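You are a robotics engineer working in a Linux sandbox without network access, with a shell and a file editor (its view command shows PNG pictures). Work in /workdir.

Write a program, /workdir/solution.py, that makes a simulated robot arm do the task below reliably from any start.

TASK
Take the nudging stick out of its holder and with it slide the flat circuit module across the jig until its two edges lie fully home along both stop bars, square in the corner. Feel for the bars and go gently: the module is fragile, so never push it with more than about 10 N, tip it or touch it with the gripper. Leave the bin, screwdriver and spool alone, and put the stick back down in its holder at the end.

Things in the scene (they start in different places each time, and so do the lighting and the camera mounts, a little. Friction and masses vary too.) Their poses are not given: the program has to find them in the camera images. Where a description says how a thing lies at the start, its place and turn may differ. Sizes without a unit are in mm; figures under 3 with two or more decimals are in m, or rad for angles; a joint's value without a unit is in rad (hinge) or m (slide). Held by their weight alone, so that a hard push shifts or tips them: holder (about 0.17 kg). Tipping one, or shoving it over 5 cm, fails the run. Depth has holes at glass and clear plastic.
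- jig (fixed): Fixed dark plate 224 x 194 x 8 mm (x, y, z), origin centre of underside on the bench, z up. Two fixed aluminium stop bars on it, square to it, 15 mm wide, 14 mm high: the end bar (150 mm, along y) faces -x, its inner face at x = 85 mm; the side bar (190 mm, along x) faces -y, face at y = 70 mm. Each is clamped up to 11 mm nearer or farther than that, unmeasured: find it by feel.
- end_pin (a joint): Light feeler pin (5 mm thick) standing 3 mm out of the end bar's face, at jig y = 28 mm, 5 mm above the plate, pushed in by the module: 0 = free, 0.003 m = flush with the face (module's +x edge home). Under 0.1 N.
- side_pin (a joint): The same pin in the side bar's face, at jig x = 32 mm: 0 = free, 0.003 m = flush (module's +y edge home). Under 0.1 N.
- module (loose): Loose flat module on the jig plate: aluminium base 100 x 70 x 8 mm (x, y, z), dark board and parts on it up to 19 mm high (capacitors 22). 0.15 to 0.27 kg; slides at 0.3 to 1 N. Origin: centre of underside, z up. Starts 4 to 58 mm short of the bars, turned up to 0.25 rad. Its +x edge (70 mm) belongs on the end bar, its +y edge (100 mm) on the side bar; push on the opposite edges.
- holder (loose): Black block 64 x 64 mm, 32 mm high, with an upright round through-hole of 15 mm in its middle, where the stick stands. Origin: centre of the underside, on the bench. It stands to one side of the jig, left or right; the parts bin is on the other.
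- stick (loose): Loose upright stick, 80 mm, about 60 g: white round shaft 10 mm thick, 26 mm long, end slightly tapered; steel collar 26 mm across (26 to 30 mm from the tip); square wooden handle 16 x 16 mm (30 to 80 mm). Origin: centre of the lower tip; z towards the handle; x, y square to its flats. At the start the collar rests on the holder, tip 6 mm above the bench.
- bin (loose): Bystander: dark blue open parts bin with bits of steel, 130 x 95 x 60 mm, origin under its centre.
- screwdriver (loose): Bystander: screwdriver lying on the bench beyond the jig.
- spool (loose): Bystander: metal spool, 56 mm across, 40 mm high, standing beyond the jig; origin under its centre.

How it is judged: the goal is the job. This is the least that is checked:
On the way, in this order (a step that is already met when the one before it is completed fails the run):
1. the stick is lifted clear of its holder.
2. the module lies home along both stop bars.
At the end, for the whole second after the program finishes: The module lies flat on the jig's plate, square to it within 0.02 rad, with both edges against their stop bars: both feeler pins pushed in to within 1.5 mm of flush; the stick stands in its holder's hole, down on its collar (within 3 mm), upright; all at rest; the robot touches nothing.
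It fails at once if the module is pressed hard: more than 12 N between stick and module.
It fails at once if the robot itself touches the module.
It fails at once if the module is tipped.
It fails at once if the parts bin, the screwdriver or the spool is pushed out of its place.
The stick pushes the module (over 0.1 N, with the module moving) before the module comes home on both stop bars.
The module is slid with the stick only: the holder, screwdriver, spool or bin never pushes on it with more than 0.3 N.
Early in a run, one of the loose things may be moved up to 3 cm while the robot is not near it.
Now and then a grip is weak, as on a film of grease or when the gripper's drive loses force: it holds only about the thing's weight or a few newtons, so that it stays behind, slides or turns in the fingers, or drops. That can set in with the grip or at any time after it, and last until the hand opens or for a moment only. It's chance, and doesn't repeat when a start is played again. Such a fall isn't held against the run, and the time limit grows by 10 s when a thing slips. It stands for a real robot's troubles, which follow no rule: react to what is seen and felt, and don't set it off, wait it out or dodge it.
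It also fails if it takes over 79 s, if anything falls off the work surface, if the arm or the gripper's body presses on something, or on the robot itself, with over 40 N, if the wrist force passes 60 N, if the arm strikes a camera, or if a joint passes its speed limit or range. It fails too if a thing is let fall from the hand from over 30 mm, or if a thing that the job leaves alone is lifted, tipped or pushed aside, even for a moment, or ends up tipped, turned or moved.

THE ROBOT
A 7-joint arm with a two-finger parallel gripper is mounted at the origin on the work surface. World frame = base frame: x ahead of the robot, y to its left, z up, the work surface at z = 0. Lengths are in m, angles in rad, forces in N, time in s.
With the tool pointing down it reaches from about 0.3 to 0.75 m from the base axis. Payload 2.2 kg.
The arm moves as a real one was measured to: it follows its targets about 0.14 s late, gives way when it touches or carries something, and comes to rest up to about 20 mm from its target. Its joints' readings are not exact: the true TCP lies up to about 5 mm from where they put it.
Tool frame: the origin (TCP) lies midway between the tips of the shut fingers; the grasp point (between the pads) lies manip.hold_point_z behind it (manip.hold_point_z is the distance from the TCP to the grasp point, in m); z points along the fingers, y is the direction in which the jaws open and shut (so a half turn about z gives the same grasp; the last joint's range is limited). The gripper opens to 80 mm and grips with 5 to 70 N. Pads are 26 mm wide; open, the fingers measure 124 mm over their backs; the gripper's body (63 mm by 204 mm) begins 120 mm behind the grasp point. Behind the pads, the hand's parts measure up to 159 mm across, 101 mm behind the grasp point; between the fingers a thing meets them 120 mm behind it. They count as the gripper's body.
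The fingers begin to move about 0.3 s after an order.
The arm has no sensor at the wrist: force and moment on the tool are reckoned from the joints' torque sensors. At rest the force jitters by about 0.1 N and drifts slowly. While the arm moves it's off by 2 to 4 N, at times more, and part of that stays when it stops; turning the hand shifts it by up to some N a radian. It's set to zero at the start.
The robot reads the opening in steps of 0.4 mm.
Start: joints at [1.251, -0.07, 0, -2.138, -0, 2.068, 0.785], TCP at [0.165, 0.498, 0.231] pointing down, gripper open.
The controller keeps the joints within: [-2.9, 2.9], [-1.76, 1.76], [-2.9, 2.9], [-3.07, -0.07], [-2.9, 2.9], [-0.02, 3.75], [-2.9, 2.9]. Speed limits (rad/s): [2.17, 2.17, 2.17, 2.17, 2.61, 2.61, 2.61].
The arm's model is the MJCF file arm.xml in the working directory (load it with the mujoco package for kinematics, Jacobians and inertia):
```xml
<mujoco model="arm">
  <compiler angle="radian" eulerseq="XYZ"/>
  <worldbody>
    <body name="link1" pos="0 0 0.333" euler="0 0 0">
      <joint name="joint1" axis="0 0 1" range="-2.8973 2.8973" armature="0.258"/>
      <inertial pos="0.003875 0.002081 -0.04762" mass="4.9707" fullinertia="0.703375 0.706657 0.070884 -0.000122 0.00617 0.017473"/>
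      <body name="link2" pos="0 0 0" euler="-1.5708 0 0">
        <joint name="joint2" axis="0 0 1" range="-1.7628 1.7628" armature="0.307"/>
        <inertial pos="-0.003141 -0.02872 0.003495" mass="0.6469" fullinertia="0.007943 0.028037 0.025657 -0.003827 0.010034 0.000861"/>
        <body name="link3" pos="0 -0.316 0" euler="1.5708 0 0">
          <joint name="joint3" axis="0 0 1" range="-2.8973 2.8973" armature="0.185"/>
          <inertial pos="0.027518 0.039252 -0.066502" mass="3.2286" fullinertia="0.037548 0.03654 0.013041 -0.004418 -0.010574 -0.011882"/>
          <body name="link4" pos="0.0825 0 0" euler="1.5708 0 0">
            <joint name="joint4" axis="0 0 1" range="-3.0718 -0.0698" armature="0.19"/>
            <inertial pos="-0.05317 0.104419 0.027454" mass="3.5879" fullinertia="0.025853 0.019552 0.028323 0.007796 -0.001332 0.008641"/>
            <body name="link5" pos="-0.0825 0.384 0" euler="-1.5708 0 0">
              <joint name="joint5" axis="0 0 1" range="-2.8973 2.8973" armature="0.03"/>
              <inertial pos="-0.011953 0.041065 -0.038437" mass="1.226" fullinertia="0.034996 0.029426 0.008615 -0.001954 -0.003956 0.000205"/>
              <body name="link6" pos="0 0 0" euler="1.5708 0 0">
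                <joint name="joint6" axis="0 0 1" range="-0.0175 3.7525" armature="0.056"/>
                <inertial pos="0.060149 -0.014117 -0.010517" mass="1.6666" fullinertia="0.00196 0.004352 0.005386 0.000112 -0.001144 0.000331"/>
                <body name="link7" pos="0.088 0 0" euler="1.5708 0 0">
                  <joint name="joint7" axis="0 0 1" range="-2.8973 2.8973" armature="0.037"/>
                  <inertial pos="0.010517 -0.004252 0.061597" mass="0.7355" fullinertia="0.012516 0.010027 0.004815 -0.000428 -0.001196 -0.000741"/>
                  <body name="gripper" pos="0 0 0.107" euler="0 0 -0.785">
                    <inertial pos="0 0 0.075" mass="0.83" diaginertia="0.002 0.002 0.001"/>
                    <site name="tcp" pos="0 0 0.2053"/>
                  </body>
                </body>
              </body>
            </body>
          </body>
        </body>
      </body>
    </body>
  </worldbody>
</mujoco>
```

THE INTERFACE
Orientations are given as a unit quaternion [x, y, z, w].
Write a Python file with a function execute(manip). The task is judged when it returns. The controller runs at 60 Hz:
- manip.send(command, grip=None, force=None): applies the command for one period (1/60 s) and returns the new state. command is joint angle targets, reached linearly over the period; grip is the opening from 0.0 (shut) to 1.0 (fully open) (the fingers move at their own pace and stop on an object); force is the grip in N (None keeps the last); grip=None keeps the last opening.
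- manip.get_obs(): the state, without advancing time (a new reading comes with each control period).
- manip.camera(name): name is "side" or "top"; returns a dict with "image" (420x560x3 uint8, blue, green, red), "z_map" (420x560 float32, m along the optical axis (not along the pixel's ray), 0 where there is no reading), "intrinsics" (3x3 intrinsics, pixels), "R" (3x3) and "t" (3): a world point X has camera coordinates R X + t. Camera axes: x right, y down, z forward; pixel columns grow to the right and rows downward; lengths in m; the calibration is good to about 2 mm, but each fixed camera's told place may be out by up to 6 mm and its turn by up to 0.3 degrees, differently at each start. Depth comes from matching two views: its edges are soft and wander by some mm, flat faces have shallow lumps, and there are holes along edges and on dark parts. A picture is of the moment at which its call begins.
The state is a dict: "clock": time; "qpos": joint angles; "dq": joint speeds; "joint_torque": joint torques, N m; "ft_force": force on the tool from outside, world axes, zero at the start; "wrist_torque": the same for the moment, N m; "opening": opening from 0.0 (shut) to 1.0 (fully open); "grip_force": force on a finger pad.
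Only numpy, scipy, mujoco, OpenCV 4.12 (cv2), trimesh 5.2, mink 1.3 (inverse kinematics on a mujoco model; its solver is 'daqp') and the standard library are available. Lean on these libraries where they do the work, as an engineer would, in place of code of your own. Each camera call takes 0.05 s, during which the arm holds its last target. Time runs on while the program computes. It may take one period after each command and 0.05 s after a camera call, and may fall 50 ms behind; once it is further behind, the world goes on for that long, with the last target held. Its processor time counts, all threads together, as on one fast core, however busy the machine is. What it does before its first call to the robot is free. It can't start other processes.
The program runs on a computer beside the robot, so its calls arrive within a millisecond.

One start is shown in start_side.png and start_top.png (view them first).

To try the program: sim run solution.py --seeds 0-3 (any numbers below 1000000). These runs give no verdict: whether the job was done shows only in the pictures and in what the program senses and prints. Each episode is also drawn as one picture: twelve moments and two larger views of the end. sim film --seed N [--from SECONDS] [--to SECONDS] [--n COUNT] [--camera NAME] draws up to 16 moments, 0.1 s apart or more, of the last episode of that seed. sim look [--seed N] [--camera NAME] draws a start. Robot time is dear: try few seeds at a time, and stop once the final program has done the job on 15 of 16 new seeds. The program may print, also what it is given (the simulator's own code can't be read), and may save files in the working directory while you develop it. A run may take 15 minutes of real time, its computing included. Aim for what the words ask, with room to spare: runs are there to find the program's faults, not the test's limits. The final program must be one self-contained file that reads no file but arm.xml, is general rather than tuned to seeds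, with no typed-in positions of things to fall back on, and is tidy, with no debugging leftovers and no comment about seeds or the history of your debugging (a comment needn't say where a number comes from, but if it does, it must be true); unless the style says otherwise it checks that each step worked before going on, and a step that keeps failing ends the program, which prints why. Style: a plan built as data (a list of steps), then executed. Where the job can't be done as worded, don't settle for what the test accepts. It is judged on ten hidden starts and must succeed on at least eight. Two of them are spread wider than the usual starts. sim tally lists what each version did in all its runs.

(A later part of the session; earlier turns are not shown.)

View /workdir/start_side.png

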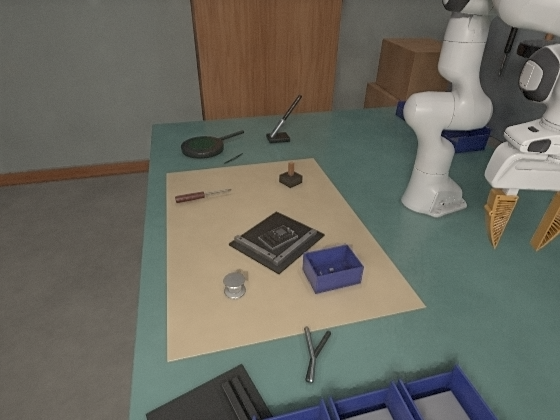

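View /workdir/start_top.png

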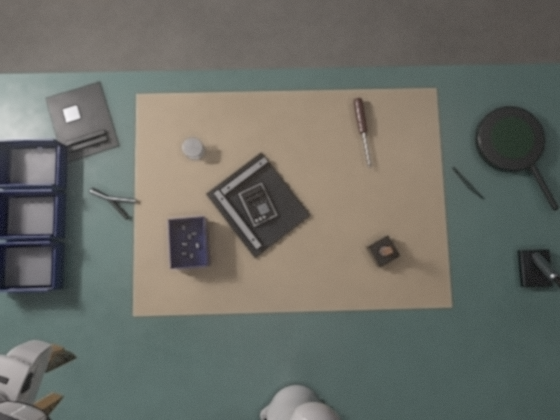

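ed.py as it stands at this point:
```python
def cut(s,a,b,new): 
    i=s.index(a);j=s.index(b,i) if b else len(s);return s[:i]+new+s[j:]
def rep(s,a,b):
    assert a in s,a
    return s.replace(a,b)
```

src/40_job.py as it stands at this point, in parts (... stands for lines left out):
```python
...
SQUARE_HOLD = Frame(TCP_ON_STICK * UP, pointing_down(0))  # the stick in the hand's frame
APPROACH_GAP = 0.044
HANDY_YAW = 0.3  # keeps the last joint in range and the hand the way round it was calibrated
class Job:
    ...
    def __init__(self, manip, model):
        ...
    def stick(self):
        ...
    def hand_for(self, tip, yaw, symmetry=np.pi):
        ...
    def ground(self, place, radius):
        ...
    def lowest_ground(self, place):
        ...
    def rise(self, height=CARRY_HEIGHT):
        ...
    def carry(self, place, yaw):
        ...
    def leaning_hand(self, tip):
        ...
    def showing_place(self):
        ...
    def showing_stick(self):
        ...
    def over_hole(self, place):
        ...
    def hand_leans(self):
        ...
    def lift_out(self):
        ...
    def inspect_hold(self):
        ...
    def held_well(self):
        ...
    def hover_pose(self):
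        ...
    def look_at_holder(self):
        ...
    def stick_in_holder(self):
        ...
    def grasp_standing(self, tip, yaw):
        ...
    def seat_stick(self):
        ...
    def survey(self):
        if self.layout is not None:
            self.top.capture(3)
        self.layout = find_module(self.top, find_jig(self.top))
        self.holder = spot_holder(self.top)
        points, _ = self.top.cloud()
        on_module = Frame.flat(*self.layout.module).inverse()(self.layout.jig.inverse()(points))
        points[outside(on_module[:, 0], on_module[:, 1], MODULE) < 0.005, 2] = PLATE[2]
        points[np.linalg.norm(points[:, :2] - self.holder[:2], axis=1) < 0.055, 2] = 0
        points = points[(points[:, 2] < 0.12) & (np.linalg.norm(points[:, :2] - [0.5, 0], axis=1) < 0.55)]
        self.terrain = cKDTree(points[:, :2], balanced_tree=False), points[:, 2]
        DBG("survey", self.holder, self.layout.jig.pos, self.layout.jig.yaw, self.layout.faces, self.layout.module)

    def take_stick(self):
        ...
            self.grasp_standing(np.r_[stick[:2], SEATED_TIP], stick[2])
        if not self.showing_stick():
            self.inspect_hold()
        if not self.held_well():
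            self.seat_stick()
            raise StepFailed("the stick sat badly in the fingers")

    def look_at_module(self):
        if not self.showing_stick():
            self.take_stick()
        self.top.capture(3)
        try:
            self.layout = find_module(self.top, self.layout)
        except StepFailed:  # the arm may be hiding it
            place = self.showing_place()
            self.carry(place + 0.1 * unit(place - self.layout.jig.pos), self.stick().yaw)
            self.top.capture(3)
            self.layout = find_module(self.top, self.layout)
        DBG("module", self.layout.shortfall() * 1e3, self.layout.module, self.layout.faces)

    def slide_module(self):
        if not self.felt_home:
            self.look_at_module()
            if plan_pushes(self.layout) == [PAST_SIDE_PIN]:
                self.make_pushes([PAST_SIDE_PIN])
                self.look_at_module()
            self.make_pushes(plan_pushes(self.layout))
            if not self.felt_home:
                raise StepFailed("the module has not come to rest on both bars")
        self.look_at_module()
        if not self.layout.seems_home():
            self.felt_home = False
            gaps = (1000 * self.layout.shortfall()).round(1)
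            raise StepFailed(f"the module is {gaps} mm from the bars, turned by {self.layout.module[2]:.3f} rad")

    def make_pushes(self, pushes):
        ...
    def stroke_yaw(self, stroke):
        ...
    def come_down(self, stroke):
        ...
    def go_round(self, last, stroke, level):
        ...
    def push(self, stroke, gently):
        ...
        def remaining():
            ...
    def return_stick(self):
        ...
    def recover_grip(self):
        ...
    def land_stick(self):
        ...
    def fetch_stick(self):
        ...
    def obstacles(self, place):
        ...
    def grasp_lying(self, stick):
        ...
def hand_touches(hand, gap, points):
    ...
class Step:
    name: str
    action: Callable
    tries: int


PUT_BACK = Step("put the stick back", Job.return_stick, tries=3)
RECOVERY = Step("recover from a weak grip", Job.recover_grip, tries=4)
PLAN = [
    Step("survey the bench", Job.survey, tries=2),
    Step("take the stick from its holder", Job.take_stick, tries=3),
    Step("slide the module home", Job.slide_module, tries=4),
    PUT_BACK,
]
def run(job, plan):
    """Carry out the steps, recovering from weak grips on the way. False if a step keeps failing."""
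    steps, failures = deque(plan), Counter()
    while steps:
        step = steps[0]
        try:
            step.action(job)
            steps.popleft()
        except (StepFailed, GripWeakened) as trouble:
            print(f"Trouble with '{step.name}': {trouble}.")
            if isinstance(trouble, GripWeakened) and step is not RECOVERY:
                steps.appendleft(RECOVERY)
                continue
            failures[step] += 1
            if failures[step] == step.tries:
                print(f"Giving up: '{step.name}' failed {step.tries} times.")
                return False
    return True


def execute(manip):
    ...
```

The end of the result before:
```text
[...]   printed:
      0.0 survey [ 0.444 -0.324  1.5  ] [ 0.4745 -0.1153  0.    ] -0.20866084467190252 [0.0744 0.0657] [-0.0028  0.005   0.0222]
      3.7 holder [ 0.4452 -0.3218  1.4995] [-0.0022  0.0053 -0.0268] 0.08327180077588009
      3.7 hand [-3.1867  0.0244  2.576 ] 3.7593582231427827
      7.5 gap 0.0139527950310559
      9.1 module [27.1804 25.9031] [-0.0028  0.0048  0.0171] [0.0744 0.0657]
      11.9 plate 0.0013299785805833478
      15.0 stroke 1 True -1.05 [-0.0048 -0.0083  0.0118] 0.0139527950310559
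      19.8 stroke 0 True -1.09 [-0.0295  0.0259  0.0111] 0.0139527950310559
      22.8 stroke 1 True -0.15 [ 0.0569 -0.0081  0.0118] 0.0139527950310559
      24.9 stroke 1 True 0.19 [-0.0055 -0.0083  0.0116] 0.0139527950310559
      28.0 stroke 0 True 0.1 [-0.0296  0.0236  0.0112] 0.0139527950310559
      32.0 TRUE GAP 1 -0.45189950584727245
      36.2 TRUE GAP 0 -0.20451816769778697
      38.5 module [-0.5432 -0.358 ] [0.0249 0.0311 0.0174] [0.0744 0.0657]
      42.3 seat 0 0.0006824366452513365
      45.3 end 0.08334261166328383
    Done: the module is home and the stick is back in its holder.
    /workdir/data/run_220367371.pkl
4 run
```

```bash
cd /workdir; python - <<'E'
from ed import *
s=open('src/40_job.py').read()
s=rep(s,"        if self.layout is not None:\n            self.top.capture(3)\n","        self.top.capture(3)\n")
s=cut(s,"    def look_at_module","    def slide_module",'''    def look_at_module(self):
        """Locate the module, with the hand out of the way at the holder."""
        if self.felt_home and not self.arm.has_stick:
            self.look_at_holder()
        elif not self.showing_stick():
            self.take_stick()
        self.top.capture(3)
        try:
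            self.layout = find_module(self.top, self.layout)
        except StepFailed:  # the arm may be hiding it
            self.rise(0.075)
            self.arm.move_by(0.1 * unit(np.r_[self.holder[:2], 0] - self.layout.jig.pos))
            self.top.capture(3)
            self.layout = find_module(self.top, self.layout)
        DBG("module", self.layout.shortfall() * 1e3, self.layout.module, self.layout.faces)

''')
s=rep(s,'''            if isinstance(trouble, GripWeakened) and step is not RECOVERY:
                steps.appendleft(RECOVERY)
                continue
''','''            if isinstance(trouble, GripWeakened) and step is not RECOVERY:
                step = RECOVERY
                steps.appendleft(step)
''').replace("Job.recover_grip, tries=4","Job.recover_grip, tries=6")
s=rep(s,'''f"Giving up: '{step.name}' failed {step.tries} times."''','''f"Giving up: too much trouble with '{step.name}'."''')
open('src/40_job.py','w').write(s)
E
cat > fin.sh <<'E'
cat src/00_head.py src/10_arm.py src/20_vision.py src/30_push.py src/40_job.py | grep -v -E '^\s*(DBG|DEV_PROBE)\(' > solution.py
E
sh fin.sh; awk 'length>120{print FILENAME":"NR": "length}' solution.py; wc -l solution.py; sed -n '/- cameras$/,/- planning the pushes/p' solution.py
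```

```bash
cd /workdir; sed -n '/- the job$/,$p' solution.py
```

```text
solution.py:234: 121
solution.py:665: 121
solution.py:1003: 122
solution.py:1191: 123
1391 solution.py
# ---------------------------------------------------------------- cameras

class Camera:
    """A fixed camera, with its told pose corrected so that the bench is level at z = 0."""

    def __init__(self, manip, name, blur):
        self.manip, self.name, self.blur = manip, name, blur
        shot = self.capture(3)
        self.intrinsics, self.rot = shot["intrinsics"], shot["R"]
        self.centre = -shot["R"].T @ shot["t"]
        rows, cols = np.indices(self.depth.shape)
        self.rays = np.stack([cols, rows, np.ones_like(cols)], -1) @ np.linalg.inv(self.intrinsics).T
        self.level()
        self.backdrop = self.image

    def capture(self, count):
        """Average a few pictures into self.image and self.depth."""
        shots = [self.manip.camera(self.name) for _ in range(count)]
        self.image = np.mean([shot["image"] for shot in shots], axis=0, dtype=np.float32)
        depths = np.array([shot["z_map"] for shot in shots])
        self.depth = depths.sum(0) / np.maximum((depths > 0).sum(0), 1).astype(np.float32)
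        return shots[0]

    def cloud(self, stride=1):
        """World points and colours of the pixels that have a depth."""
        depth, rays, image = (a[::stride, ::stride] for a in (self.depth, self.rays, self.image))
        valid = depth > 0
        return (rays[valid] * depth[valid, None]) @ self.rot + self.centre, image[valid]

    def level(self):
        points, _ = self.cloud(2)
        points = points[(abs(points[:, 0] - 0.5) < 0.27) & (abs(points[:, 1]) < 0.45)]
        basis, plane = np.c_[points[:, :2], np.ones(len(points))], np.zeros(3)
        for band in (0.02, 0.008, 0.005, 0.004, 0.004):
            near = abs(points[:, 2] - basis @ plane) < band
            plane = np.linalg.lstsq(basis[near], points[near, 2], rcond=None)[0]
        self.rot = self.rot @ Rotation.from_rotvec([plane[1], -plane[0], 0]).as_matrix()
        self.centre = self.centre - UP * (plane @ [*self.centre[:2], 1])

    def project(self, points):
        image = (np.asarray(points) - self.centre) @ (self.intrinsics @ self.rot).T
        return image[..., :2] / image[..., 2:]

    def unhidden(self, point, slack):
        """Mask of the pixels that show nothing nearer than the point, give or take the slack."""
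        hidden = (self.depth > 0) & (self.depth < self.rot[2] @ (point - self.centre) - slack)
        return cv2.dilate(hidden.astype(np.uint8), np.ones((7, 7))) == 0

    def overhead(self, frame, half_size, cell, height):
        """Height and grey maps (rows along the frame's y) of a level patch about the frame."""
        xs, ys = (np.arange(-round(half / cell), round(half / cell) + 1) * cell for half in half_size)
        grid = np.stack(np.broadcast_arrays(xs, ys[:, None], height), -1)
        pixels = self.project(frame(grid)).astype(np.float32)
        depth = np.where(self.depth > 0, self.depth, cv2.medianBlur(cv2.dilate(self.depth, None), 5))
        heights = np.where(depth > 0, self.centre[2] + depth * (self.rays @ self.rot[:, 2]), 0)
        maps = (heights.astype(np.float32), cv2.cvtColor(self.image, cv2.COLOR_BGR2GRAY))
        return [cv2.remap(m, pixels, None, cv2.INTER_LINEAR) for m in maps], grid


def search(maps, grid, templates, radius, yaws, allowed=None):
    """Best (x, y, yaw, score) of a pattern in overhead maps; templates(x, y) gives one per map."""
    cell = grid[0, 1, 0] - grid[0, 0, 0]
    n = int(radius / cell)
    y, x = np.mgrid[-n:n + 1, -n:n + 1] * cell
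    best = (0, 0, 0, -np.inf)
    for yaw in yaws:
        c, s = np.cos(yaw), np.sin(yaw)
        score = sum(cv2.filter2D(m, -1, (t / abs(t).sum()).astype(np.float32), borderType=cv2.BORDER_REPLICATE)
                    for m, t in zip(maps, templates(c * x + s * y, c * y - s * x)))
        if allowed is not None:
            score = np.where(allowed, score, -np.inf)
        at = np.unravel_index(score.argmax(), score.shape)
        if score[at] > best[3]:
            best = (*grid[at][:2], yaw, score[at])
    return best


def outside(x, y, size):
    """How far points lie outside a centred rectangle; negative inside."""
    return np.maximum(abs(x) - size[0] / 2, abs(y) - size[1] / 2)


def contrast(inner, outer):
    return inner / inner.sum() - outer / outer.sum()


# ---------------------------------------------------------------- fitting solids to pictures

@dataclass
class Solid:
    """A convex solid. Each face (vertex indices) has its own shade; without faces it has one."""
    vertices: np.ndarray
    faces: tuple = ()


BOX_FACES = ([4, 5, 7, 6], [0, 1, 5, 4], [2, 3, 7, 6], [0, 2, 6, 4], [1, 3, 7, 5])


def box(frame, size, bottom=0.0, faces=BOX_FACES):
    corners = np.array([(x, y, z) for z, y, x in product((0, 1), (-0.5, 0.5), (-0.5, 0.5))])
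    return Solid(frame(corners * size + bottom * UP), faces)


def sheet(frame, size):
    """A level rectangle."""
    return Solid(frame([(x * size[0], y * size[1], 0) for x, y in product((-0.5, 0.5), repeat=2)]))


def cylinder(frame, radius, bottom, top, faceted=False):
    angles = np.arange(12) * np.pi / 6
    facets = [[i, (i + 2) % 12, (i + 2) % 12 + 12, i + 12] for i in range(0, 12, 2)] if faceted else ()
    return Solid(frame([(radius * np.cos(a), radius * np.sin(a), z) for z in (bottom, top) for a in angles]), facets)


def stick_solids(stick):
    """Shaft, collar and handle."""
    return [cylinder(stick, SHAFT_RADIUS, 0.0015, SHAFT_END, faceted=True),
            cylinder(stick, COLLAR_RADIUS, SHAFT_END, COLLAR_END),
            box(stick, (HANDLE_WIDTH, HANDLE_WIDTH, STICK_LENGTH - COLLAR_END), COLLAR_END)]


def finger_solids(hand, gap, camera):
    """The far finger and the near finger."""
    fingers = [Solid(hand([(x * half_width, side * (gap / 2 + back * thickness), -behind)
                           for behind, half_width, thickness in FINGER_SECTIONS for back in (0, 1) for x in (-1, 1)]),
                     ([0, 1, 9, 8], [0, 2, 10, 8], [1, 3, 11, 9])) for side in (1, -1)]
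    return fingers if hand.inverse()(camera.centre)[1] < 0 else fingers[::-1]


class Patch:
    """Chosen pixels of a camera's picture, to be explained by solids in front of a background.

    The background is a smooth shading, added to the camera's first picture if use_backdrop is set.
    Gamma 2.2 undoes the camera's curve, so that blur does not shift edges; 1 gives glints less say.
    """

    def __init__(self, camera, mask, weights=(1, 1, 1), use_backdrop=False, gamma=2.2):
        rows, cols = np.nonzero(mask)
        if len(rows) < 30:
            raise StepFailed(f"the {camera.name} camera cannot see the place to be measured")
        self.camera = camera
        self.pixels = np.array([cols, rows], np.float32)
        self.colours, known = (170 * (image[rows, cols] / 170) ** gamma * np.float32(weights)
                               for image in (camera.image, camera.backdrop))
        self.known = known * use_backdrop
        u, v = (self.pixels - self.pixels.min(1)[:, None]) / (np.ptp(self.pixels, axis=1)[:, None] + 1)
        knots = np.linspace(0, 1, 2 if use_backdrop else 4)
        self.background = np.array([np.maximum(1 - abs(u - a) / knots[1], 0) * np.maximum(1 - abs(v - b) / knots[1], 0)
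                                    for a, b in product(knots, knots)])

    def cover(self, corners):
        """The share of each pixel that the blurred convex hull of the image points covers."""
        hull = cv2.convexHull(corners.astype(np.float32))[:, 0]
        edges = np.roll(hull, -1, axis=0) - hull
        normals = edges[:, ::-1] * np.float32([-1, 1]) / (np.hypot(*edges.T)[:, None] + 1e-9)
        depth = normals @ self.pixels - (normals * hull).sum(1)[:, None]
        widths = (normals @ hull.T - (normals * hull).sum(1)[:, None]).max(1)
        inside, slope = depth.min(0), np.float32(1.7 / self.camera.blur)
        return expit(inside * slope) - expit((inside - widths.min()) * slope)

    def residual(self, solids):
        """What the solids, listed from back to front and shaded to suit, leave unexplained."""
        clear, layers, ridge = np.ones(self.pixels.shape[1], np.float32), [], []
        for solid in solids[::-1]:
            corners, middle = self.camera.project(solid.vertices), solid.vertices.mean(0)
            outline = self.cover(corners)
            layers.append(outline * clear)
            ridge.append(0.01)
            for face in solid.faces:
                a, b, _, c = solid.vertices[face]
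                normal = np.cross(b - a, c - a)
                if (normal @ (a - middle)) * (normal @ (self.camera.centre - a)) > 0:
                    layers.append(self.cover(corners[face]) * clear)
                    ridge.append(1.0)
            clear = clear * (1 - outline)
        basis = np.vstack([*layers, self.background * clear]).astype(float)
        wanted = self.colours - self.known * clear[:, None]
        shades = np.linalg.solve(basis @ basis.T + np.diag(ridge + [0.01] * len(self.background)), basis @ wanted)
        return wanted - basis.T @ shades


def around(camera, solids, margin):
    """Mask of the pixels within a margin (in pixels) of the solids."""
    mask = np.zeros(camera.depth.shape, np.uint8)
    for solid in solids:
        cv2.fillConvexPoly(mask, cv2.convexHull(camera.project(solid.vertices).round().astype(np.int32)), 1)
    shape = cv2.getStructuringElement(cv2.MORPH_ELLIPSE, (2 * abs(margin) + 1,) * 2)
    return (cv2.dilate if margin > 0 else cv2.erode)(mask, shape) > 0


def fit(patches, scene, guess, spread, rounds=8):
    """Adjust the parameters of scene(parameters, camera), known to about `spread`, to the patches.

    Returns them and the remaining root mean square colour error.
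    """
    guess, spread = np.asarray(guess, float), np.asarray(spread, float)

    def errors(scaled):
        parts = [patch.residual(scene(guess + scaled * spread, patch.camera)).ravel() for patch in patches]
        return np.concatenate([*parts, 20 * scaled])

    def slopes(scaled):
        base = errors(scaled)
        return np.transpose([(errors(scaled + step) - base) / 0.02 for step in 0.02 * np.eye(len(guess))])

    result = least_squares(errors, np.zeros(len(guess)), slopes, loss="soft_l1", f_scale=15,
                           max_nfev=rounds, xtol=0.01, ftol=1e-3)
    return guess + result.x * spread, np.sqrt(np.mean(result.fun ** 2))


# ---------------------------------------------------------------- finding things

@dataclass
class Layout:
    """The jig in the world; the bars' faces and the module's (x, y, yaw) in the jig's frame."""
    jig: Frame
    faces: np.ndarray
    module: np.ndarray
    portrait: np.ndarray = None  # the module as first seen, clear of the bars

    def corners(self):
        signs = np.array([(1, 1, 0), (1, -1, 0), (-1, 1, 0), (-1, -1, 0)])
        return Frame.flat(*self.module)(signs * MODULE / 2)[:, :2]

    def gaps(self):
        """Distance from each bar to the module's nearest corner."""
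        return self.faces - self.corners().max(0)

    def shortfall(self):
        """Distance of the module's centre from home, towards each bar."""
        return self.faces - MODULE[:2] / 2 - self.module[:2]

    def seems_home(self):
        return self.shortfall().max() < SEEN_GAP and abs(self.module[2]) < SEEN_ANGLE

    def bar_tops(self):
        end, side = self.faces + BAR_WIDTH / 2
        bars = (end, BAR_MIDDLES[0], np.pi / 2), (BAR_MIDDLES[1], side, 0)
        return [sheet(self.jig * Frame.flat(*bar, PLATE[2] + BAR_HEIGHT), (length, BAR_WIDTH))
                for bar, length in zip(bars, BAR_LENGTHS)]

    def module_top(self):
        """The top of the module's base, and the four bright strips of it that the board leaves bare."""
        top = self.jig * Frame.flat(*self.module, PLATE[2] + MODULE[2])
        x, y = (MODULE[:2] - MODULE_RIM) / 2
        return [sheet(top, MODULE),
                *(sheet(top * Frame.flat(sign * x, 0, 0), (MODULE_RIM, MODULE[1])) for sign in (1, -1)),
                *(sheet(top * Frame.flat(0, sign * y, 0), (MODULE[0], MODULE_RIM)) for sign in (1, -1))]


def bench_maps(top, height):
    """Overhead maps of the bench within the arm's reach; brightness is relative to the bench's."""
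    (heights, grey), grid = top.overhead(Frame.flat(0.52, 0, 0), (0.34, 0.56), 0.004, height)
    return heights, grey / np.median(grey), grid + [0.52, 0, 0]


def find_jig(top):
    """The jig, with its bars located and the module not yet."""
    heights, grey, grid = bench_maps(top, PLATE[2])
    plate_like = (heights > 0.004) & (heights < 0.035)

    def plate(x, y):
        edge = outside(x, y, PLATE)
        return [contrast((edge < 0) & (edge > -0.04), (edge > 0) & (edge < 0.016))]

    *pose, score = search([np.float32(plate_like)], grid, plate, 0.17, np.arange(0, np.pi, 0.08))
    if score < 0.25:
        raise StepFailed("the jig is not in sight")

    def plate_scene(p, camera):
        return [box(Frame.flat(*p), PLATE, faces=())]

    def bars(pose):
        (heights, _), grid = top.overhead(Frame.flat(*pose), PLATE[:2] / 2, 0.001, PLATE[2] + BAR_HEIGHT)
        faces, rise = np.zeros(2), 0.0
        for axis, (image, along) in enumerate(((heights, grid[0, :, 0]), (heights.T, grid[:, 0, 1]))):
            profile = np.convolve(np.percentile(image[30:-30], 20, axis=0), np.ones(15) / 15, "same")
            profile[abs(along - BAR_WIDTH / 2 - BAR_FACES[axis]) > 0.016] = 0
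            faces[axis], rise = along[profile.argmax()] - BAR_WIDTH / 2, rise + profile.max()
        return rise, Layout(Frame.flat(*pose), faces, np.zeros(3))

    outline = plate_scene(pose, top)
    rim = around(top, outline, 4) & ~around(top, outline, -3)
    pose, _ = fit([Patch(top, rim)], plate_scene, pose, (0.004, 0.004, 0.04))
    layout = max((bars(pose + [0, 0, half]) for half in (0, np.pi)), key=lambda found: found[0])[1]
    mask = around(top, layout.bar_tops(), 2) & around(top, plate_scene(pose, top), -2)
    faces, _ = fit([Patch(top, mask, gamma=1)], lambda p, camera: replace(layout, faces=p).bar_tops(),
                   layout.faces, (0.003, 0.003))
    return replace(layout, faces=(faces + layout.faces) / 2)


def portrait(top, jig, pose):
    """The picture, in 1 mm cells, of the board and parts of a module at the pose."""
    return top.overhead(jig * Frame.flat(*pose), MODULE[:2] / 2 - 0.005, 0.001, PLATE[2] + 0.015)[0][1]


def find_module(top, layout):
    """The layout with the module located: first by its bright rim, later by its portrait, as bars hide the rim."""
    (heights, grey), grid = top.overhead(layout.jig, (0.14, 0.13), 0.002, PLATE[2] + MODULE[2])
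    free = (grid[..., :2] < layout.faces).all(-1) & (outside(grid[..., 0], grid[..., 1], PLATE) < -0.003)
    raised = np.clip((heights - PLATE[2]) / MODULE[2], 0, 1) * free
    bright = np.clip(grey / np.median(grey[free]) - 1, 0, 1) * free

    def module(x, y):
        edge = outside(x, y, MODULE)
        return [contrast(edge < 0, (edge > 0) & (edge < 0.010)),
                contrast(abs(edge + 0.002) < 0.002, abs(abs(edge + 0.002) - 0.006) < 0.002)]

    allowed = (grid[..., :2] < layout.faces - MODULE[:2] / 2 + 0.004).all(-1)
    *pose, score = search([np.float32(raised), np.float32(bright)], grid, module, 0.075,
                          np.arange(-0.75, 0.76, 0.05), allowed)
    hidden = np.mean(heights[np.linalg.norm(grid[..., :2] - pose[:2], axis=-1) < 0.06] > 0.12)
    if score < 0.3 or hidden > 0.05 or np.mean(heights[free] > 0.12) > 0.25:
        raise StepFailed("the module is not in sight on the jig")

    if layout.portrait is not None:
        (_, view), _ = top.overhead(layout.jig * Frame.flat(*pose), (0.065, 0.05), 0.001, PLATE[2] + 0.015)
        middle, view_middle = ((np.array(image.shape[::-1]) - 1) / 2 for image in (layout.portrait, view))
        try:
            match, warp = cv2.findTransformECC(layout.portrait, view, np.float32(np.c_[np.eye(2), view_middle - middle]),
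                                               cv2.MOTION_EUCLIDEAN, (cv2.TERM_CRITERIA_COUNT, 30, 0))
        except cv2.error:
            match = 0
        if match < 0.6:
            return replace(layout, module=np.array(pose))
        found = Frame.flat(*pose) * Frame.flat(*(warp @ [*middle, 1] - view_middle) * 0.001, bearing(warp[:, 0]))
        return replace(layout, module=np.r_[found.pos[:2], found.yaw])

    bars, pose = layout.bar_tops(), np.array(pose)
    usable = ~around(top, bars, 2) & top.unhidden(layout.jig.pos, 0.1)
    for _ in range(2):
        frame = layout.jig * Frame.flat(*pose, PLATE[2] + MODULE[2])
        parts = [sheet(frame, (0.088, 0.054)), box(frame * Frame.flat(-0.04, 0.01, 0), (0.012, 0.04, 0.012))]
        mask = around(top, [sheet(frame, MODULE)], 2) & ~around(top, parts, 0) & usable
        pose, _ = fit([Patch(top, mask, gamma=1)], lambda p, camera: replace(layout, module=p).module_top() + bars,
                      pose, (0.003, 0.003, 0.05), rounds=5)
    return replace(layout, module=pose, portrait=portrait(top, layout.jig, pose))


def spot_holder(top):
    """Rough (x, y, yaw) of the holder: a dark square block of its height."""
    heights, grey, grid = bench_maps(top, HOLDER[2])
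    block = (heights > 0.6 * HOLDER[2]) & (heights < 0.12)
    dark_top = (abs(heights - HOLDER[2]) < 0.006) & (grey < 0.7)

    def holder(x, y):
        edge = outside(x, y, HOLDER)
        return [contrast(edge < 0, (edge > 0) & (edge < 0.016)), np.float32((edge < -0.003) & (edge > -0.015))]

    *pose, score = search([np.float32(block), np.float32(dark_top)], grid, holder, 0.07,
                          np.arange(0, np.pi / 2, 0.1), np.hypot(grid[..., 0], grid[..., 1]) < 0.8)
    if score < 0.75:
        raise StepFailed("the holder is not in sight")
    return np.array(pose)


def holder_solids(pose, stick_yaw):
    """The holder and, unless stick_yaw is None, the collar and handle of the stick standing in it."""
    solids = [box(Frame.flat(*pose), HOLDER)]
    if stick_yaw is None:
        return solids + [cylinder(Frame.flat(*pose), HOLE_RADIUS, HOLDER[2], HOLDER[2])]
    return solids + stick_solids(Frame.flat(*pose[:2], stick_yaw, SEATED_TIP))[1:]


def fit_holder(camera, pose, stick_yaw, usable=True):
    for margin in (5, 3):
        mask = around(camera, holder_solids(pose, stick_yaw), margin) & camera.unhidden(np.r_[pose[:2], 0], 0.15)
        pose, _ = fit([Patch(camera, mask & usable)], lambda p, camera: holder_solids(p, stick_yaw), pose,
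                      (0.004, 0.004, 0.1), rounds=5)
    return pose


def follow_holder(side, pose, in_front):
    """The empty holder's pose in the side camera, allowing for its having been moved a few cm."""
    (heights, grey), grid = side.overhead(Frame.flat(*pose[:2], 0), (0.09, 0.09), 0.002, HOLDER[2])
    dark_top = (abs(heights - HOLDER[2]) < 0.006) & (grey < 0.7 * np.percentile(grey, 70))
    x, y, yaw, score = search([np.float32(dark_top)], grid, lambda x, y: [np.float32(outside(x, y, HOLDER) < 0)],
                              0.046, pose[2] + np.arange(-0.45, 0.46, 0.15))
    if score < 0.4:
        raise StepFailed("the holder is not in sight")
    if np.hypot(x, y) > 0.012:
        pose = np.array([pose[0] + x, pose[1] + y, yaw])
    return fit_holder(side, pose, None, ~around(side, in_front, 2))


def stick_top(top, place):
    """Height of the highest thing that the top camera sees over a place, the robot apart."""
    points, _ = top.cloud()
    heights = points[(np.linalg.norm(points[:, :2] - place[:2], axis=1) < 0.007) & (points[:, 2] < 0.11), 2]
    return np.percentile(heights, 75) if len(heights) else 0.0


def fit_standing_stick(top, side, holder):
    """(x, y, yaw) of the stick in the holder."""
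    patches = [Patch(camera, around(camera, holder_solids(holder, 0.0)[1:], 3)) for camera in (top, side)]

    def scene(p, camera):
        nudge = p[1:3] if camera is top else p[3:5]
        return holder_solids(holder, None)[:1] + holder_solids(holder + [*nudge, 0], p[0])[1:]

    fits = [fit(patches, scene, (yaw, 0, 0, 0, 0), (0.4, *[0.0015] * 4), rounds=5)
            for yaw in holder[2] + np.arange(3) * np.pi / 6]
    found = min(fits, key=lambda result: result[1])[0]
    return np.r_[holder[:2] + found[1:3] / 2, found[0]]


BLUE_FIRST = (1, 0.5, 0.5)  # the orange fingers and the white shaft differ most from the bench in blue


def hand_offset(cameras, hand, gap):
    """Where the cameras see the fingers, less where they are thought to be."""
    offset = np.zeros(3)
    for margin in (5, 3):
        tips = [box(hand.shifted(offset), (0.026, gap + 0.036, 0.045), -0.045)]
        patches = [Patch(camera, around(camera, tips, margin) & camera.unhidden(hand.pos, 0.1), BLUE_FIRST, True)
                   for camera in cameras]
        offset, error = fit(patches, lambda p, camera: finger_solids(hand.shifted(p), gap, camera),
                            offset, [0.005] * 3, rounds=6)
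    if np.linalg.norm(offset) > 0.02:
        raise StepFailed("the fingers are not seen where they should be")
    return offset


def fit_held_stick(cameras, hand, hold, holder):
    """The stick's frame in the hand's, allowing for its having slid or turned between the pads.

    The stick is shown above the holder, against whose black top the white shaft stands out.
    """
    pivot = (TCP_ON_STICK + 0.012) * UP
    behind = holder_solids(holder, None)

    def slipped(p):
        rot = hold.rot.T @ turn("y", p[2]) @ hold.rot
        return (hold * Frame(pivot - rot @ pivot + p[1] * UP, rot)).shifted(
            p[0] * np.cross([0, 1, 0], hold.rot[:, 2]) + [0, p[3], 0])

    def scene(p, camera):
        far, near = finger_solids(hand.shifted(p[4:]), HANDLE_WIDTH, camera)
        return [*behind, far, *stick_solids(hand * slipped(p)), near]

    def patches(guesses, margin):
        sticks = [stick_solids(hand * slipped(p)) for p in guesses]
        return [Patch(camera, camera.unhidden(hand.pos, 0.1) & around(
            camera, [solid for stick in sticks for solid in (stick[1:] if camera.name == "top" else stick[:2])],
            margin), BLUE_FIRST) for camera in cameras]

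    def best(guesses):
        wide = patches(guesses, 2)
        return min(guesses, key=lambda p: sum(np.sum(patch.residual(scene(p, patch.camera)) ** 2) for patch in wide))

    guess = best([np.array([0, slide, angle, 0, 0, 0, 0])
                  for slide in np.arange(-0.02, 0.021, 0.01) for angle in np.arange(-0.45, 0.46, 0.15)])
    guess = best([guess + [sideways, slide, angle, 0, 0, 0, 0] for slide in (-0.004, 0, 0.004)
                  for sideways in (-0.003, 0, 0.003) for angle in (0, -guess[2] / 2)])
    across = 0.003 if len(cameras) > 1 else 1e-5
    found, error = fit(patches([guess], 4), scene, guess, (0.004, 0.005, 0.08, across, 0.002, 0.002, 0.002))
    return slipped(found)


def find_fallen_stick(top, near, ground):
    """The frame of a stick that lies or stands on its own, found by its wooden handle."""
    def redness(image):
        return (image[..., 2] - image[..., 1]) / (image[..., 2] + image[..., 1] + 30)

    points = (top.rays * top.depth[..., None]) @ top.rot + top.centre
    distance = np.linalg.norm(points[..., :2] - near[:2], axis=-1)
    low = (top.depth > 0) & (points[..., 2] < 0.125) & (distance < 0.25)
    red, was_red, brightness = redness(top.image), redness(top.backdrop), top.image[..., 2]
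    wood = (low & (red > np.percentile(was_red[low], 75) + 0.022) & (red > was_red + 0.022)
            & (brightness > 0.5 * np.percentile(brightness[low], 75)))
    count, labels = cv2.connectedComponents(wood.astype(np.uint8))
    sizes = np.bincount(labels[wood], minlength=count)
    if sizes.max() < 10:
        raise StepFailed("the stick has dropped and is not in sight")
    blob = max(np.flatnonzero(sizes >= 10), key=lambda i: min(sizes[i], 80) / (0.1 + distance[labels == i].mean()))
    handle = points[labels == blob]
    height = np.percentile(handle[:, 2], 75)
    if height > STICK_LENGTH - 0.012:
        crown = handle[handle[:, 2] > height - 0.005].mean(0)
        return Frame.flat(*crown[:2], 0, crown[2] - STICK_LENGTH)

    middle = handle.mean(0)
    axis = np.r_[np.linalg.svd(handle[:, :2] - middle[:2], full_matrices=False)[2][0], 0]
    middle[2] = height - 0.005

    def lying(p, sign):
        """Resting on its collar and the end of its handle."""
        heading, centre = turn("z", p[2]) @ (sign * axis), middle + [p[0], p[1], 0]
        collar, end = centre - 0.027 * heading, centre + 0.025 * heading
        collar[2], end[2] = rests[sign]
        z = unit(end - collar)
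        y = unit(np.cross(UP, z))
        return Frame(end - STICK_LENGTH * z, np.c_[np.cross(y, z), y, z])

    rests = {}
    for sign in (1, -1):
        rest = np.array([ground(middle - 0.027 * sign * axis) + COLLAR_RADIUS,
                         ground(middle + 0.022 * sign * axis) + HANDLE_WIDTH / 2]) - 0.001
        rests[sign] = rest + np.clip(rest.mean(), middle[2] - 0.004, middle[2] + 0.004) - rest.mean()
    both = [solid for sign in rests for solid in stick_solids(lying(np.zeros(3), sign))]
    patch = Patch(top, around(top, both, 3), use_backdrop=True)
    fits = {sign: fit([patch], lambda p, camera: stick_solids(lying(p, sign)), np.zeros(3), (0.003, 0.003, 0.1))
            for sign in rests}
    sign = min(fits, key=lambda key: fits[key][1])
    return lying(fits[sign][0], sign)


# ---------------------------------------------------------------- planning the pushes
```

```text
# ---------------------------------------------------------------- the job

SQUARE_HOLD = Frame(TCP_ON_STICK * UP, pointing_down(0))  # the stick in the hand's frame
APPROACH_GAP = 0.044
HANDY_YAW = 0.3  # keeps the last joint in range and the hand the way round it was calibrated


class Job:
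    """What is known about the scene, and the steps that act on it."""

    def __init__(self, manip, model):
        self.arm = Arm(manip, model)
        self.top, self.side = Camera(manip, "top", blur=0.95), Camera(manip, "side", blur=0.4)
        self.layout = self.holder = self.terrain = None
        self.lost_at = self.vantages = None  # where the stick left the hand; bearings to look for it from
        self.hold = SQUARE_HOLD
        self.felt_home = False

    # ---- carrying the stick

    def stick(self):
        return self.arm.pose() * self.hold

    def hand_for(self, tip, yaw, symmetry=np.pi):
        """The hand's pose for the stick upright at a place, turned to the equal of yaw nearest HANDY_YAW."""
        return Frame.flat(*tip[:2], HANDY_YAW + wrap(yaw - HANDY_YAW, symmetry), tip[2]) * self.hold.inverse()

    def ground(self, place, radius):
        """Height of whatever is highest near a place on the bench."""
        tree, heights = self.terrain
        near = heights[tree.query_ball_point(place[:2], radius)]
        height = np.sort(near)[-3] if len(near) > 2 else 0.0
        if outside(*Frame.flat(*self.holder).inverse()(place)[:2], HOLDER) < radius:
            height = max(height, HOLDER[2])
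        on_jig = self.layout.jig.inverse()(place)
        if outside(*Frame.flat(*self.layout.module).inverse()(on_jig)[:2], MODULE) < radius:
            height = max(height, PLATE[2] + MODULE_HEIGHT)
        return height

    def lowest_ground(self, place):
        """The least height at which the stick's tip could come to stand near a place."""
        if outside(*Frame.flat(*self.holder).inverse()(place)[:2], HOLDER) < -0.004:
            return SEATED_TIP if np.linalg.norm(place[:2] - self.holder[:2]) < 0.011 else HOLDER[2]
        return PLATE[2] if outside(*self.layout.jig.inverse()(place)[:2], PLATE) < -0.004 else 0.0

    def rise(self, height=CARRY_HEIGHT):
        """Straight up until the stick's tip, or the empty hand over a standing stick, is at the height."""
        lowest = self.stick().pos[2] if self.arm.has_stick else self.arm.pose().pos[2] - STICK_LENGTH + 0.022
        if lowest < height - 0.003:
            self.arm.move_by((height - lowest + self.arm.pose().pos[2] - self.arm.goal.pos[2]) * UP)

    def carry(self, place, yaw):
        """Carry the stick, upright and clear of everything, to above a place; yaw None suits a slanting hand."""
        path = [swing(self.stick().pos, place, share) for share in np.linspace(0, 1, 12)]
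        height = max(CARRY_HEIGHT, *(self.ground(point, 0.025) + 0.010 for point in path))
        self.rise(height)
        if yaw is None:
            hand = self.leaning_hand(np.r_[place[:2], height])
            if np.linalg.norm(hand.pos - self.arm.goal.pos) > 0.03:
                self.arm.move(hand.shifted(0.03 * UP))
            self.arm.move(hand)
        else:
            self.arm.move(self.hand_for(np.r_[place[:2], height], yaw))

    def leaning_hand(self, tip):
        """The quickest pose for a slanting hand that has the stick upright and in the side camera's sight."""
        wrist = bearing(self.hold.inverse().rot @ -UP)
        away = bearing(tip - self.side.centre)
        poses = [Frame.flat(*tip[:2], away + aside - wrist, tip[2]) * self.hold.inverse()
                 for aside in np.arange(-1.6, 1.61, 0.4)]
        obstacles = self.obstacles(tip)
        return min(poses, key=lambda hand: np.inf if hand_touches(hand, HANDLE_WIDTH, obstacles) else self.arm.cost(hand))

    def showing_place(self):
        """Over the holder, on the side camera's side of the hole."""
        hole = np.r_[self.holder[:2], 0]
        return hole + 0.018 * unit((self.side.centre - hole) * [1, 1, 0]) + CARRY_HEIGHT * UP

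    def showing_stick(self):
        return self.arm.has_stick and np.linalg.norm(self.stick().pos - self.showing_place()) < 0.008

    def over_hole(self, place):
        return np.linalg.norm(place[:2] - self.holder[:2]) < 0.006

    def hand_leans(self):
        return self.hold.rot[2, 2] > -np.cos(0.3)

    def lift_out(self):
        """Lift until the fingers would be clear of a stick that stayed behind, and see if it has slid."""
        self.rise(SEATED_TIP + STICK_LENGTH - TCP_ON_STICK + 0.008)
        self.arm.settle()
        self.side.capture(2)
        slide = (fit_held_stick([self.side], self.arm.pose(), self.hold, self.holder).pos - self.hold.pos)[2]
        if slide > 0.006:
            self.hold = self.hold.shifted(slide * UP)

    def inspect_hold(self):
        """Show the stick over the holder; measure how it is held and where the holder is now."""
        if self.over_hole(self.stick().pos) and self.stick().pos[2] < HOLDER[2] and not self.hand_leans():
            self.lift_out()
        for _ in range(3):
            place = self.showing_place()
            along_jaws = bearing(self.side.centre - place) - np.pi / 2
            self.carry(place, None if self.hand_leans() else along_jaws)
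            self.arm.settle()
            cameras = [self.side, self.top] if self.hand_leans() else [self.side]
            for camera in cameras:
                camera.capture(2)
            hand = self.arm.pose()
            in_front = stick_solids(hand * self.hold) + finger_solids(hand, HANDLE_WIDTH, self.side)
            seen = follow_holder(self.side, self.holder, in_front)
            if np.linalg.norm((seen - self.holder)[:2]) > 0.001:
                self.holder = seen
            self.hold = fit_held_stick(cameras, hand, self.hold, self.holder)
            if Rotation.from_matrix(self.hold.rot @ SQUARE_HOLD.rot.T).magnitude() < 0.12:
                self.hold = Frame(self.hold.pos, SQUARE_HOLD.rot)
            if self.showing_stick():
                return

    def held_well(self):
        slide = self.hold.pos - SQUARE_HOLD.pos
        return abs(slide[0]) < 0.009 and -0.007 < slide[2] < 0.018 and self.hold.rot[2, 2] < -np.cos(0.15)

    # ---- the holder

    def hover_pose(self):
        """Beside the holder, leaning back so that the top camera sees both it and the fingers."""
        facing = Frame.flat(*self.holder[:2], 0.6 * bearing(self.holder))
        outboard = np.sign(bearing(self.holder) - bearing(self.layout.jig.pos))
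        poses = []
        for back, aside in ((0.075, 0), (0.05, 0.075), (0.015, 0.11)):
            place = facing([-back, aside * outboard, 0.115])
            sight = facing.rot.T @ (self.top.centre - place)
            lean = 0.48 + np.arctan2(-sight[0], sight[2])
            poses.append((Frame(place, facing.rot @ turn("y", -lean) @ pointing_down(0)), 20 * aside))
        return min(poses, key=lambda option: self.arm.cost(option[0]) + option[1])[0]

    def look_at_holder(self):
        self.arm.jaws = APPROACH_GAP
        self.rise()
        self.arm.move(self.hover_pose())
        self.arm.settle()
        self.top.capture(2)
        self.side.capture(2)

    def stick_in_holder(self):
        return abs(stick_top(self.top, self.holder) - SEATED_TIP - STICK_LENGTH) < 0.010

    def grasp_standing(self, tip, yaw):
        self.hold, self.arm.jaws = SQUARE_HOLD, APPROACH_GAP
        grasp = self.hand_for(tip, yaw, np.pi / 2)
        self.arm.move(grasp.shifted((STICK_LENGTH - TCP_ON_STICK + 0.016) * UP))
        self.arm.move(grasp)
        self.arm.settle()
        self.arm.close()

    def seat_stick(self):
        """Feel the held stick down into the holder's hole and let it go there."""
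        sight = unit((self.side.centre - np.r_[self.holder[:2], 0]) * [1, 1, 0])
        across, yaw = np.cross(UP, sight), (self.arm.goal * self.hold).yaw
        tries = [(0, 0), (1, 0), (-1, 0), (0, 1), (0, -1), (2, 0), (-2, 0), (1, 1), (1, -1), (-1, 1), (-1, -1)]
        for index, (a, b) in enumerate(tries):
            place = np.r_[self.holder[:2], HOLDER[2] + 0.005] + 0.0035 * (a * sight + b * across)
            hand = Frame.flat(*place[:2], yaw, place[2]) * self.hold.inverse()
            self.arm.move(hand.shifted(0.004 * UP) if index == 0 else hand)
            self.arm.settle()
            self.arm.feel(-UP, self.stick().pos[2] - HOLDER[2] + 0.007)
            if self.stick().pos[2] < HOLDER[2] - 0.0055:
                depth = self.stick().pos[2] - SEATED_TIP
                seated = self.arm.feel(-UP, depth + 0.010, brisk=depth - 0.006)
                if seated and self.stick().pos[2] < SEATED_TIP + 0.005:
                    self.arm.move(self.arm.pose())
                    self.arm.open_to(0.030)
                    return
            self.rise(place[2])
        raise StepFailed("the stick does not go down into the holder's hole")

    # ---- steps

    def survey(self):
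        self.top.capture(3)
        self.layout = find_module(self.top, find_jig(self.top))
        self.holder = spot_holder(self.top)
        points, _ = self.top.cloud()
        on_module = Frame.flat(*self.layout.module).inverse()(self.layout.jig.inverse()(points))
        points[outside(on_module[:, 0], on_module[:, 1], MODULE) < 0.005, 2] = PLATE[2]
        points[np.linalg.norm(points[:, :2] - self.holder[:2], axis=1) < 0.055, 2] = 0
        points = points[(points[:, 2] < 0.12) & (np.linalg.norm(points[:, :2] - [0.5, 0], axis=1) < 0.55)]
        self.terrain = cKDTree(points[:, :2], balanced_tree=False), points[:, 2]

    def take_stick(self):
        if not self.arm.has_stick:
            for _ in range(2):
                self.look_at_holder()
                before, self.holder = self.holder, spot_holder(self.top)
                if np.linalg.norm((self.holder - before)[:2]) < 0.012:
                    break
            self.holder = fit_holder(self.top, self.holder, self.holder[2])
            if not self.stick_in_holder():
                raise StepFailed("the stick is not standing in its holder")
            seen = fit_holder(self.side, self.holder, self.holder[2])
            self.side.centre[:2] += (self.holder - seen)[:2]
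            stick = fit_standing_stick(self.top, self.side, self.holder)
            self.side.centre[:2] += (stick - self.holder)[:2]
            self.holder[:2] = stick[:2]
            self.arm.recalibrate(hand_offset([self.top, self.side], self.arm.pose(), self.arm.gap))
            self.grasp_standing(np.r_[stick[:2], SEATED_TIP], stick[2])
        if not self.showing_stick():
            self.inspect_hold()
        if not self.held_well():
            self.seat_stick()
            raise StepFailed("the stick sat badly in the fingers")

    def look_at_module(self):
        """Locate the module, with the hand out of the way at the holder."""
        if self.felt_home and not self.arm.has_stick:
            self.look_at_holder()
        elif not self.showing_stick():
            self.take_stick()
        self.top.capture(3)
        try:
            self.layout = find_module(self.top, self.layout)
        except StepFailed:  # the arm may be hiding it
            self.rise(0.075)
            self.arm.move_by(0.1 * unit(np.r_[self.holder[:2], 0] - self.layout.jig.pos))
            self.top.capture(3)
            self.layout = find_module(self.top, self.layout)

    def slide_module(self):
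        if not self.felt_home:
            self.look_at_module()
            if plan_pushes(self.layout) == [PAST_SIDE_PIN]:
                self.make_pushes([PAST_SIDE_PIN])
                self.look_at_module()
            self.make_pushes(plan_pushes(self.layout))
            if not self.felt_home:
                raise StepFailed("the module has not come to rest on both bars")
        self.look_at_module()
        if not self.layout.seems_home():
            self.felt_home = False
            gaps = (1000 * self.layout.shortfall()).round(1)
            raise StepFailed(f"the module is {gaps} mm from the bars, turned by {self.layout.module[2]:.3f} rad")

    def make_pushes(self, pushes):
        """Make the pushes in turn, until one into the corner gains next to nothing on the one before."""
        known, felt, last, level = self.layout, set(), None, None
        for push in pushes:
            stroke = plan_stroke(known, push, CLEARANCE + (last.doubt if last else 0))
            if last is None:
                level = self.come_down(stroke)
            else:
                self.go_round(last, stroke, level)
            miss = self.push(stroke, gently=0.005 if push.axis in felt else 0.012)
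            if push is INTO_CORNER and push.axis in felt and abs(miss) < LAST_NUDGE:
                self.felt_home = True
                return
            if push.to_bar:
                felt.add(push.axis)
                correction = miss * np.eye(3)[push.axis]
                known, last = replace(known, module=stroke.module - correction, faces=known.faces - correction[:2]), stroke

    def stroke_yaw(self, stroke):
        """The jaws face along the push, so that it cannot turn the stick between the pads."""
        return self.layout.jig.yaw + (1 - stroke.push.axis) * np.pi / 2

    def come_down(self, stroke):
        """Touch the plate near the stroke's start; returns the height at which the tip skims it."""
        spot = self.layout.jig([*np.maximum(stroke.start, 0.005 - PLATE[:2] / 2), PLATE[2]])
        self.carry(spot, self.stroke_yaw(stroke))
        self.arm.move(self.hand_for(spot + 0.017 * UP, self.stroke_yaw(stroke)))
        touched = self.arm.feel(-UP, 0.029, brisk=0.009)
        level = self.stick().pos[2]
        if not touched or level > PLATE[2] + 0.0055:
            raise StepFailed("the stick did not find the plate beside the module")
        self.arm.move(self.hand_for(np.r_[spot[:2], level + SKIM_HEIGHT], self.stroke_yaw(stroke)))
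        return level + SKIM_HEIGHT

    def go_round(self, last, stroke, level):
        """Skim along the module, and if need be round its free corner, to the start of the next stroke."""
        jig, axis, now = self.layout.jig, stroke.push.axis, self.arm.goal * self.hold
        end = self.hand_for(jig([*stroke.start, level]), self.stroke_yaw(stroke))
        if axis != last.push.axis:
            corner = jig.inverse()(now.pos)[:2]
            corner[axis] = stroke.start[axis]
            self.arm.move(self.hand_for(jig([*corner, level]), (now.yaw + (end * self.hold).yaw) / 2))
        self.arm.move(end)

    def push(self, stroke, gently):
        """Make one stroke, its last part gently, and back off. Returns how far short of the plan it ended."""
        jig, push = self.layout.jig, stroke.push
        heading = jig.rot @ [*stroke.heading, 0]

        def remaining():
            return stroke.length - (jig.inverse()(self.stick().pos)[:2] - stroke.start) @ stroke.heading

        self.arm.wait(0.1)
        if push.to_bar:
            stopped = self.arm.feel(heading, remaining() + 0.018, brisk=remaining() - gently)
        else:
            stopped = self.arm.feel(heading, remaining(), brisk=remaining() - 0.002)
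        miss = remaining()
        self.layout = replace(self.layout, module=stroke.module)
        lead = (self.arm.goal.pos - self.arm.pose().pos) @ heading
        self.arm.move_by(-(lead + CLEARANCE + stroke.doubt / 2) * jig.rot[:, push.axis])
        if stopped != push.to_bar or miss > 0.011:
            raise StepFailed(f"a push ended {1000 * abs(miss):.0f} mm from where it should")
        return miss

    def return_stick(self):
        if self.arm.has_stick:
            if not self.showing_stick():
                self.inspect_hold()
            self.seat_stick()
        self.look_at_holder()
        if not self.stick_in_holder():
            raise StepFailed("the stick is not standing in its holder")

    # ---- when the grip weakens

    def recover_grip(self):
        """Ends with the stick either well held or standing in its holder."""
        if self.arm.has_stick and self.arm.held_gap is None:
            self.land_stick()
        if not self.arm.has_stick:
            self.fetch_stick()
        if self.arm.has_stick:
            self.arm.held_gap = self.arm.gap
            self.inspect_hold()
            if not self.held_well():
                self.seat_stick()

    def land_stick(self):
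        """Stop, sink with the sliding stick until it stands on something, and grip it anew."""
        tip = (self.arm.goal * self.hold).pos + self.arm.braking()[1]
        highest, lowest = min(self.ground(tip, 0.008), tip[2]), self.lowest_ground(tip)
        self.arm.stop(sink=max(tip[2] - highest - 0.014, 0))
        if np.linalg.norm(self.arm.lag()) > 0.002:
            self.arm.move(self.arm.pose())
        if self.arm.has_stick:
            height = self.stick().pos[2]
            self.arm.feel(-UP, height - lowest + 0.002, brisk=height - highest - 0.014 * self.arm.grips_firmly)
            # Until it has been looked at, take the stick to have slid down as far as it could.
            self.hold = self.arm.pose().inverse() * self.stick().shifted((lowest - self.stick().pos[2]) * UP)
        if self.arm.has_stick:
            self.arm.regrip()

    def fetch_stick(self):
        """Find the stick that has left the fingers and, unless it is in its holder, grip it."""
        if self.lost_at is None:
            self.lost_at, self.vantages = self.stick(), cycle((0.6, -0.8))
        self.arm.held_gap = None
        self.arm.stop()
        self.rise()
        self.arm.jaws, self.hold = APPROACH_GAP, SQUARE_HOLD
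        aside = bearing(self.lost_at.pos) + next(self.vantages)
        self.arm.move(Frame(np.array([0.42 * np.cos(aside), 0.42 * np.sin(aside), 0.14]), pointing_down(aside)))
        self.top.capture(3)
        if not self.stick_in_holder():
            self.layout = find_module(self.top, self.layout)
            stick = find_fallen_stick(self.top, self.lost_at.pos, lambda place: self.ground(place, 0.005))
            if stick.rot[2, 2] > 0.9:
                self.grasp_standing(stick.pos, self.lost_at.yaw)
            else:
                self.grasp_lying(stick)
        self.lost_at = None

    def obstacles(self, place):
        """Points on the things round a place, the stick apart."""
        tree, heights = self.terrain
        near = tree.query_ball_point(place[:2], 0.25)
        points = [np.c_[tree.data[near], heights[near]]]
        module = self.layout.jig * Frame.flat(*self.layout.module, PLATE[2])
        for frame, size in ((module, [*MODULE[:2], MODULE_HEIGHT]), (Frame.flat(*self.holder), HOLDER)):
            lattice = np.mgrid[-0.5:0.5:30j, -0.5:0.5:24j, 0.3:1:4j].reshape(3, -1).T
            points.append(frame(lattice * size))
        return np.vstack(points)

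    def grasp_lying(self, stick):
        """Grip the handle with the hand slanting, so that it need not lie flat to stand the stick up."""
        obstacles = self.obstacles(stick.pos)
        obstacles = obstacles[obstacles[:, 2] > stick(0.06 * UP)[2] - 0.005]
        best, best_cost = None, np.inf
        for slant, flip in product((0.8, 0.55, 0.35, 0.2, 1.0, 1.15), (0, np.pi)):
            level = Frame(stick.pos, pointing_down(bearing(stick.rot[:, 2])) @ turn("y", -slant) @ turn("z", flip))
            for lift, gap, along in product((0, 0.003, 0.006), (0.036, 0.025), (0.049, 0.060, 0.070)):
                hand = Frame(stick(along * UP) + lift * UP, level.rot)
                if not hand_touches(hand, gap, obstacles):
                    above = hand.shifted((0.085 - hand.pos[2]) * UP)
                    cost = (max(self.arm.cost(above), self.arm.cost(hand))
                            + 4 * abs(slant - 0.8) + 400 * lift - 60 * gap)
                    if cost < best_cost:
                        best, best_cost = (above, hand, gap), cost
                    break
        if best is None:
            raise StepFailed("the fallen stick lies where the fingers cannot safely get at it")
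        above, hand, self.arm.jaws = best
        self.arm.move(above)
        self.arm.move(hand.shifted(0.010 * UP))
        self.arm.settle()
        if self.arm.feel(-UP, 0.010, brisk=0.004):
            self.arm.move(self.arm.pose().shifted(0.001 * UP))
        self.hold = self.arm.pose().inverse() * stick
        self.hold.pos[1] = 0
        self.arm.close()
        self.arm.move(above)


def hand_touches(hand, gap, points):
    """Whether any of the points lies in the fingers, on their way to shut, or in the gripper's body."""
    x, y, z = hand.inverse()(points).T
    margin, behind = 0.002, -z
    thickness = np.interp(behind, FINGER_SECTIONS[:, 0], FINGER_SECTIONS[:, 2])
    fingers = (behind > -margin) & (abs(x) < 0.013 + margin) & (abs(y) < gap / 2 + thickness + margin)
    body = (behind > 0.115) & (abs(x) < 0.040) & (abs(y) < 0.110)
    return np.count_nonzero(fingers | body) > 1


@dataclass(frozen=True)
class Step:
    name: str
    action: Callable
    tries: int


PUT_BACK = Step("put the stick back", Job.return_stick, tries=3)
RECOVERY = Step("recover from a weak grip", Job.recover_grip, tries=6)
PLAN = [
    Step("survey the bench", Job.survey, tries=2),
    Step("take the stick from its holder", Job.take_stick, tries=3),
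    Step("slide the module home", Job.slide_module, tries=4),
    PUT_BACK,
]


def run(job, plan):
    """Carry out the steps, recovering from weak grips on the way. False if a step keeps failing."""
    steps, failures = deque(plan), Counter()
    while steps:
        step = steps[0]
        try:
            step.action(job)
            steps.popleft()
        except (StepFailed, GripWeakened) as trouble:
            print(f"Trouble with '{step.name}': {trouble}.")
            if isinstance(trouble, GripWeakened) and step is not RECOVERY:
                step = RECOVERY
                steps.appendleft(step)
            failures[step] += 1
            if failures[step] == step.tries:
                print(f"Giving up: too much trouble with '{step.name}'.")
                return False
    return True


def execute(manip):
    job = Job(manip, mujoco.MjModel.from_xml_path("arm.xml"))
    if run(job, PLAN):
        print("Done: the module is home and the stick is back in its holder.")
    elif job.arm.has_stick:
        run(job, [replace(PUT_BACK, tries=1)])
```

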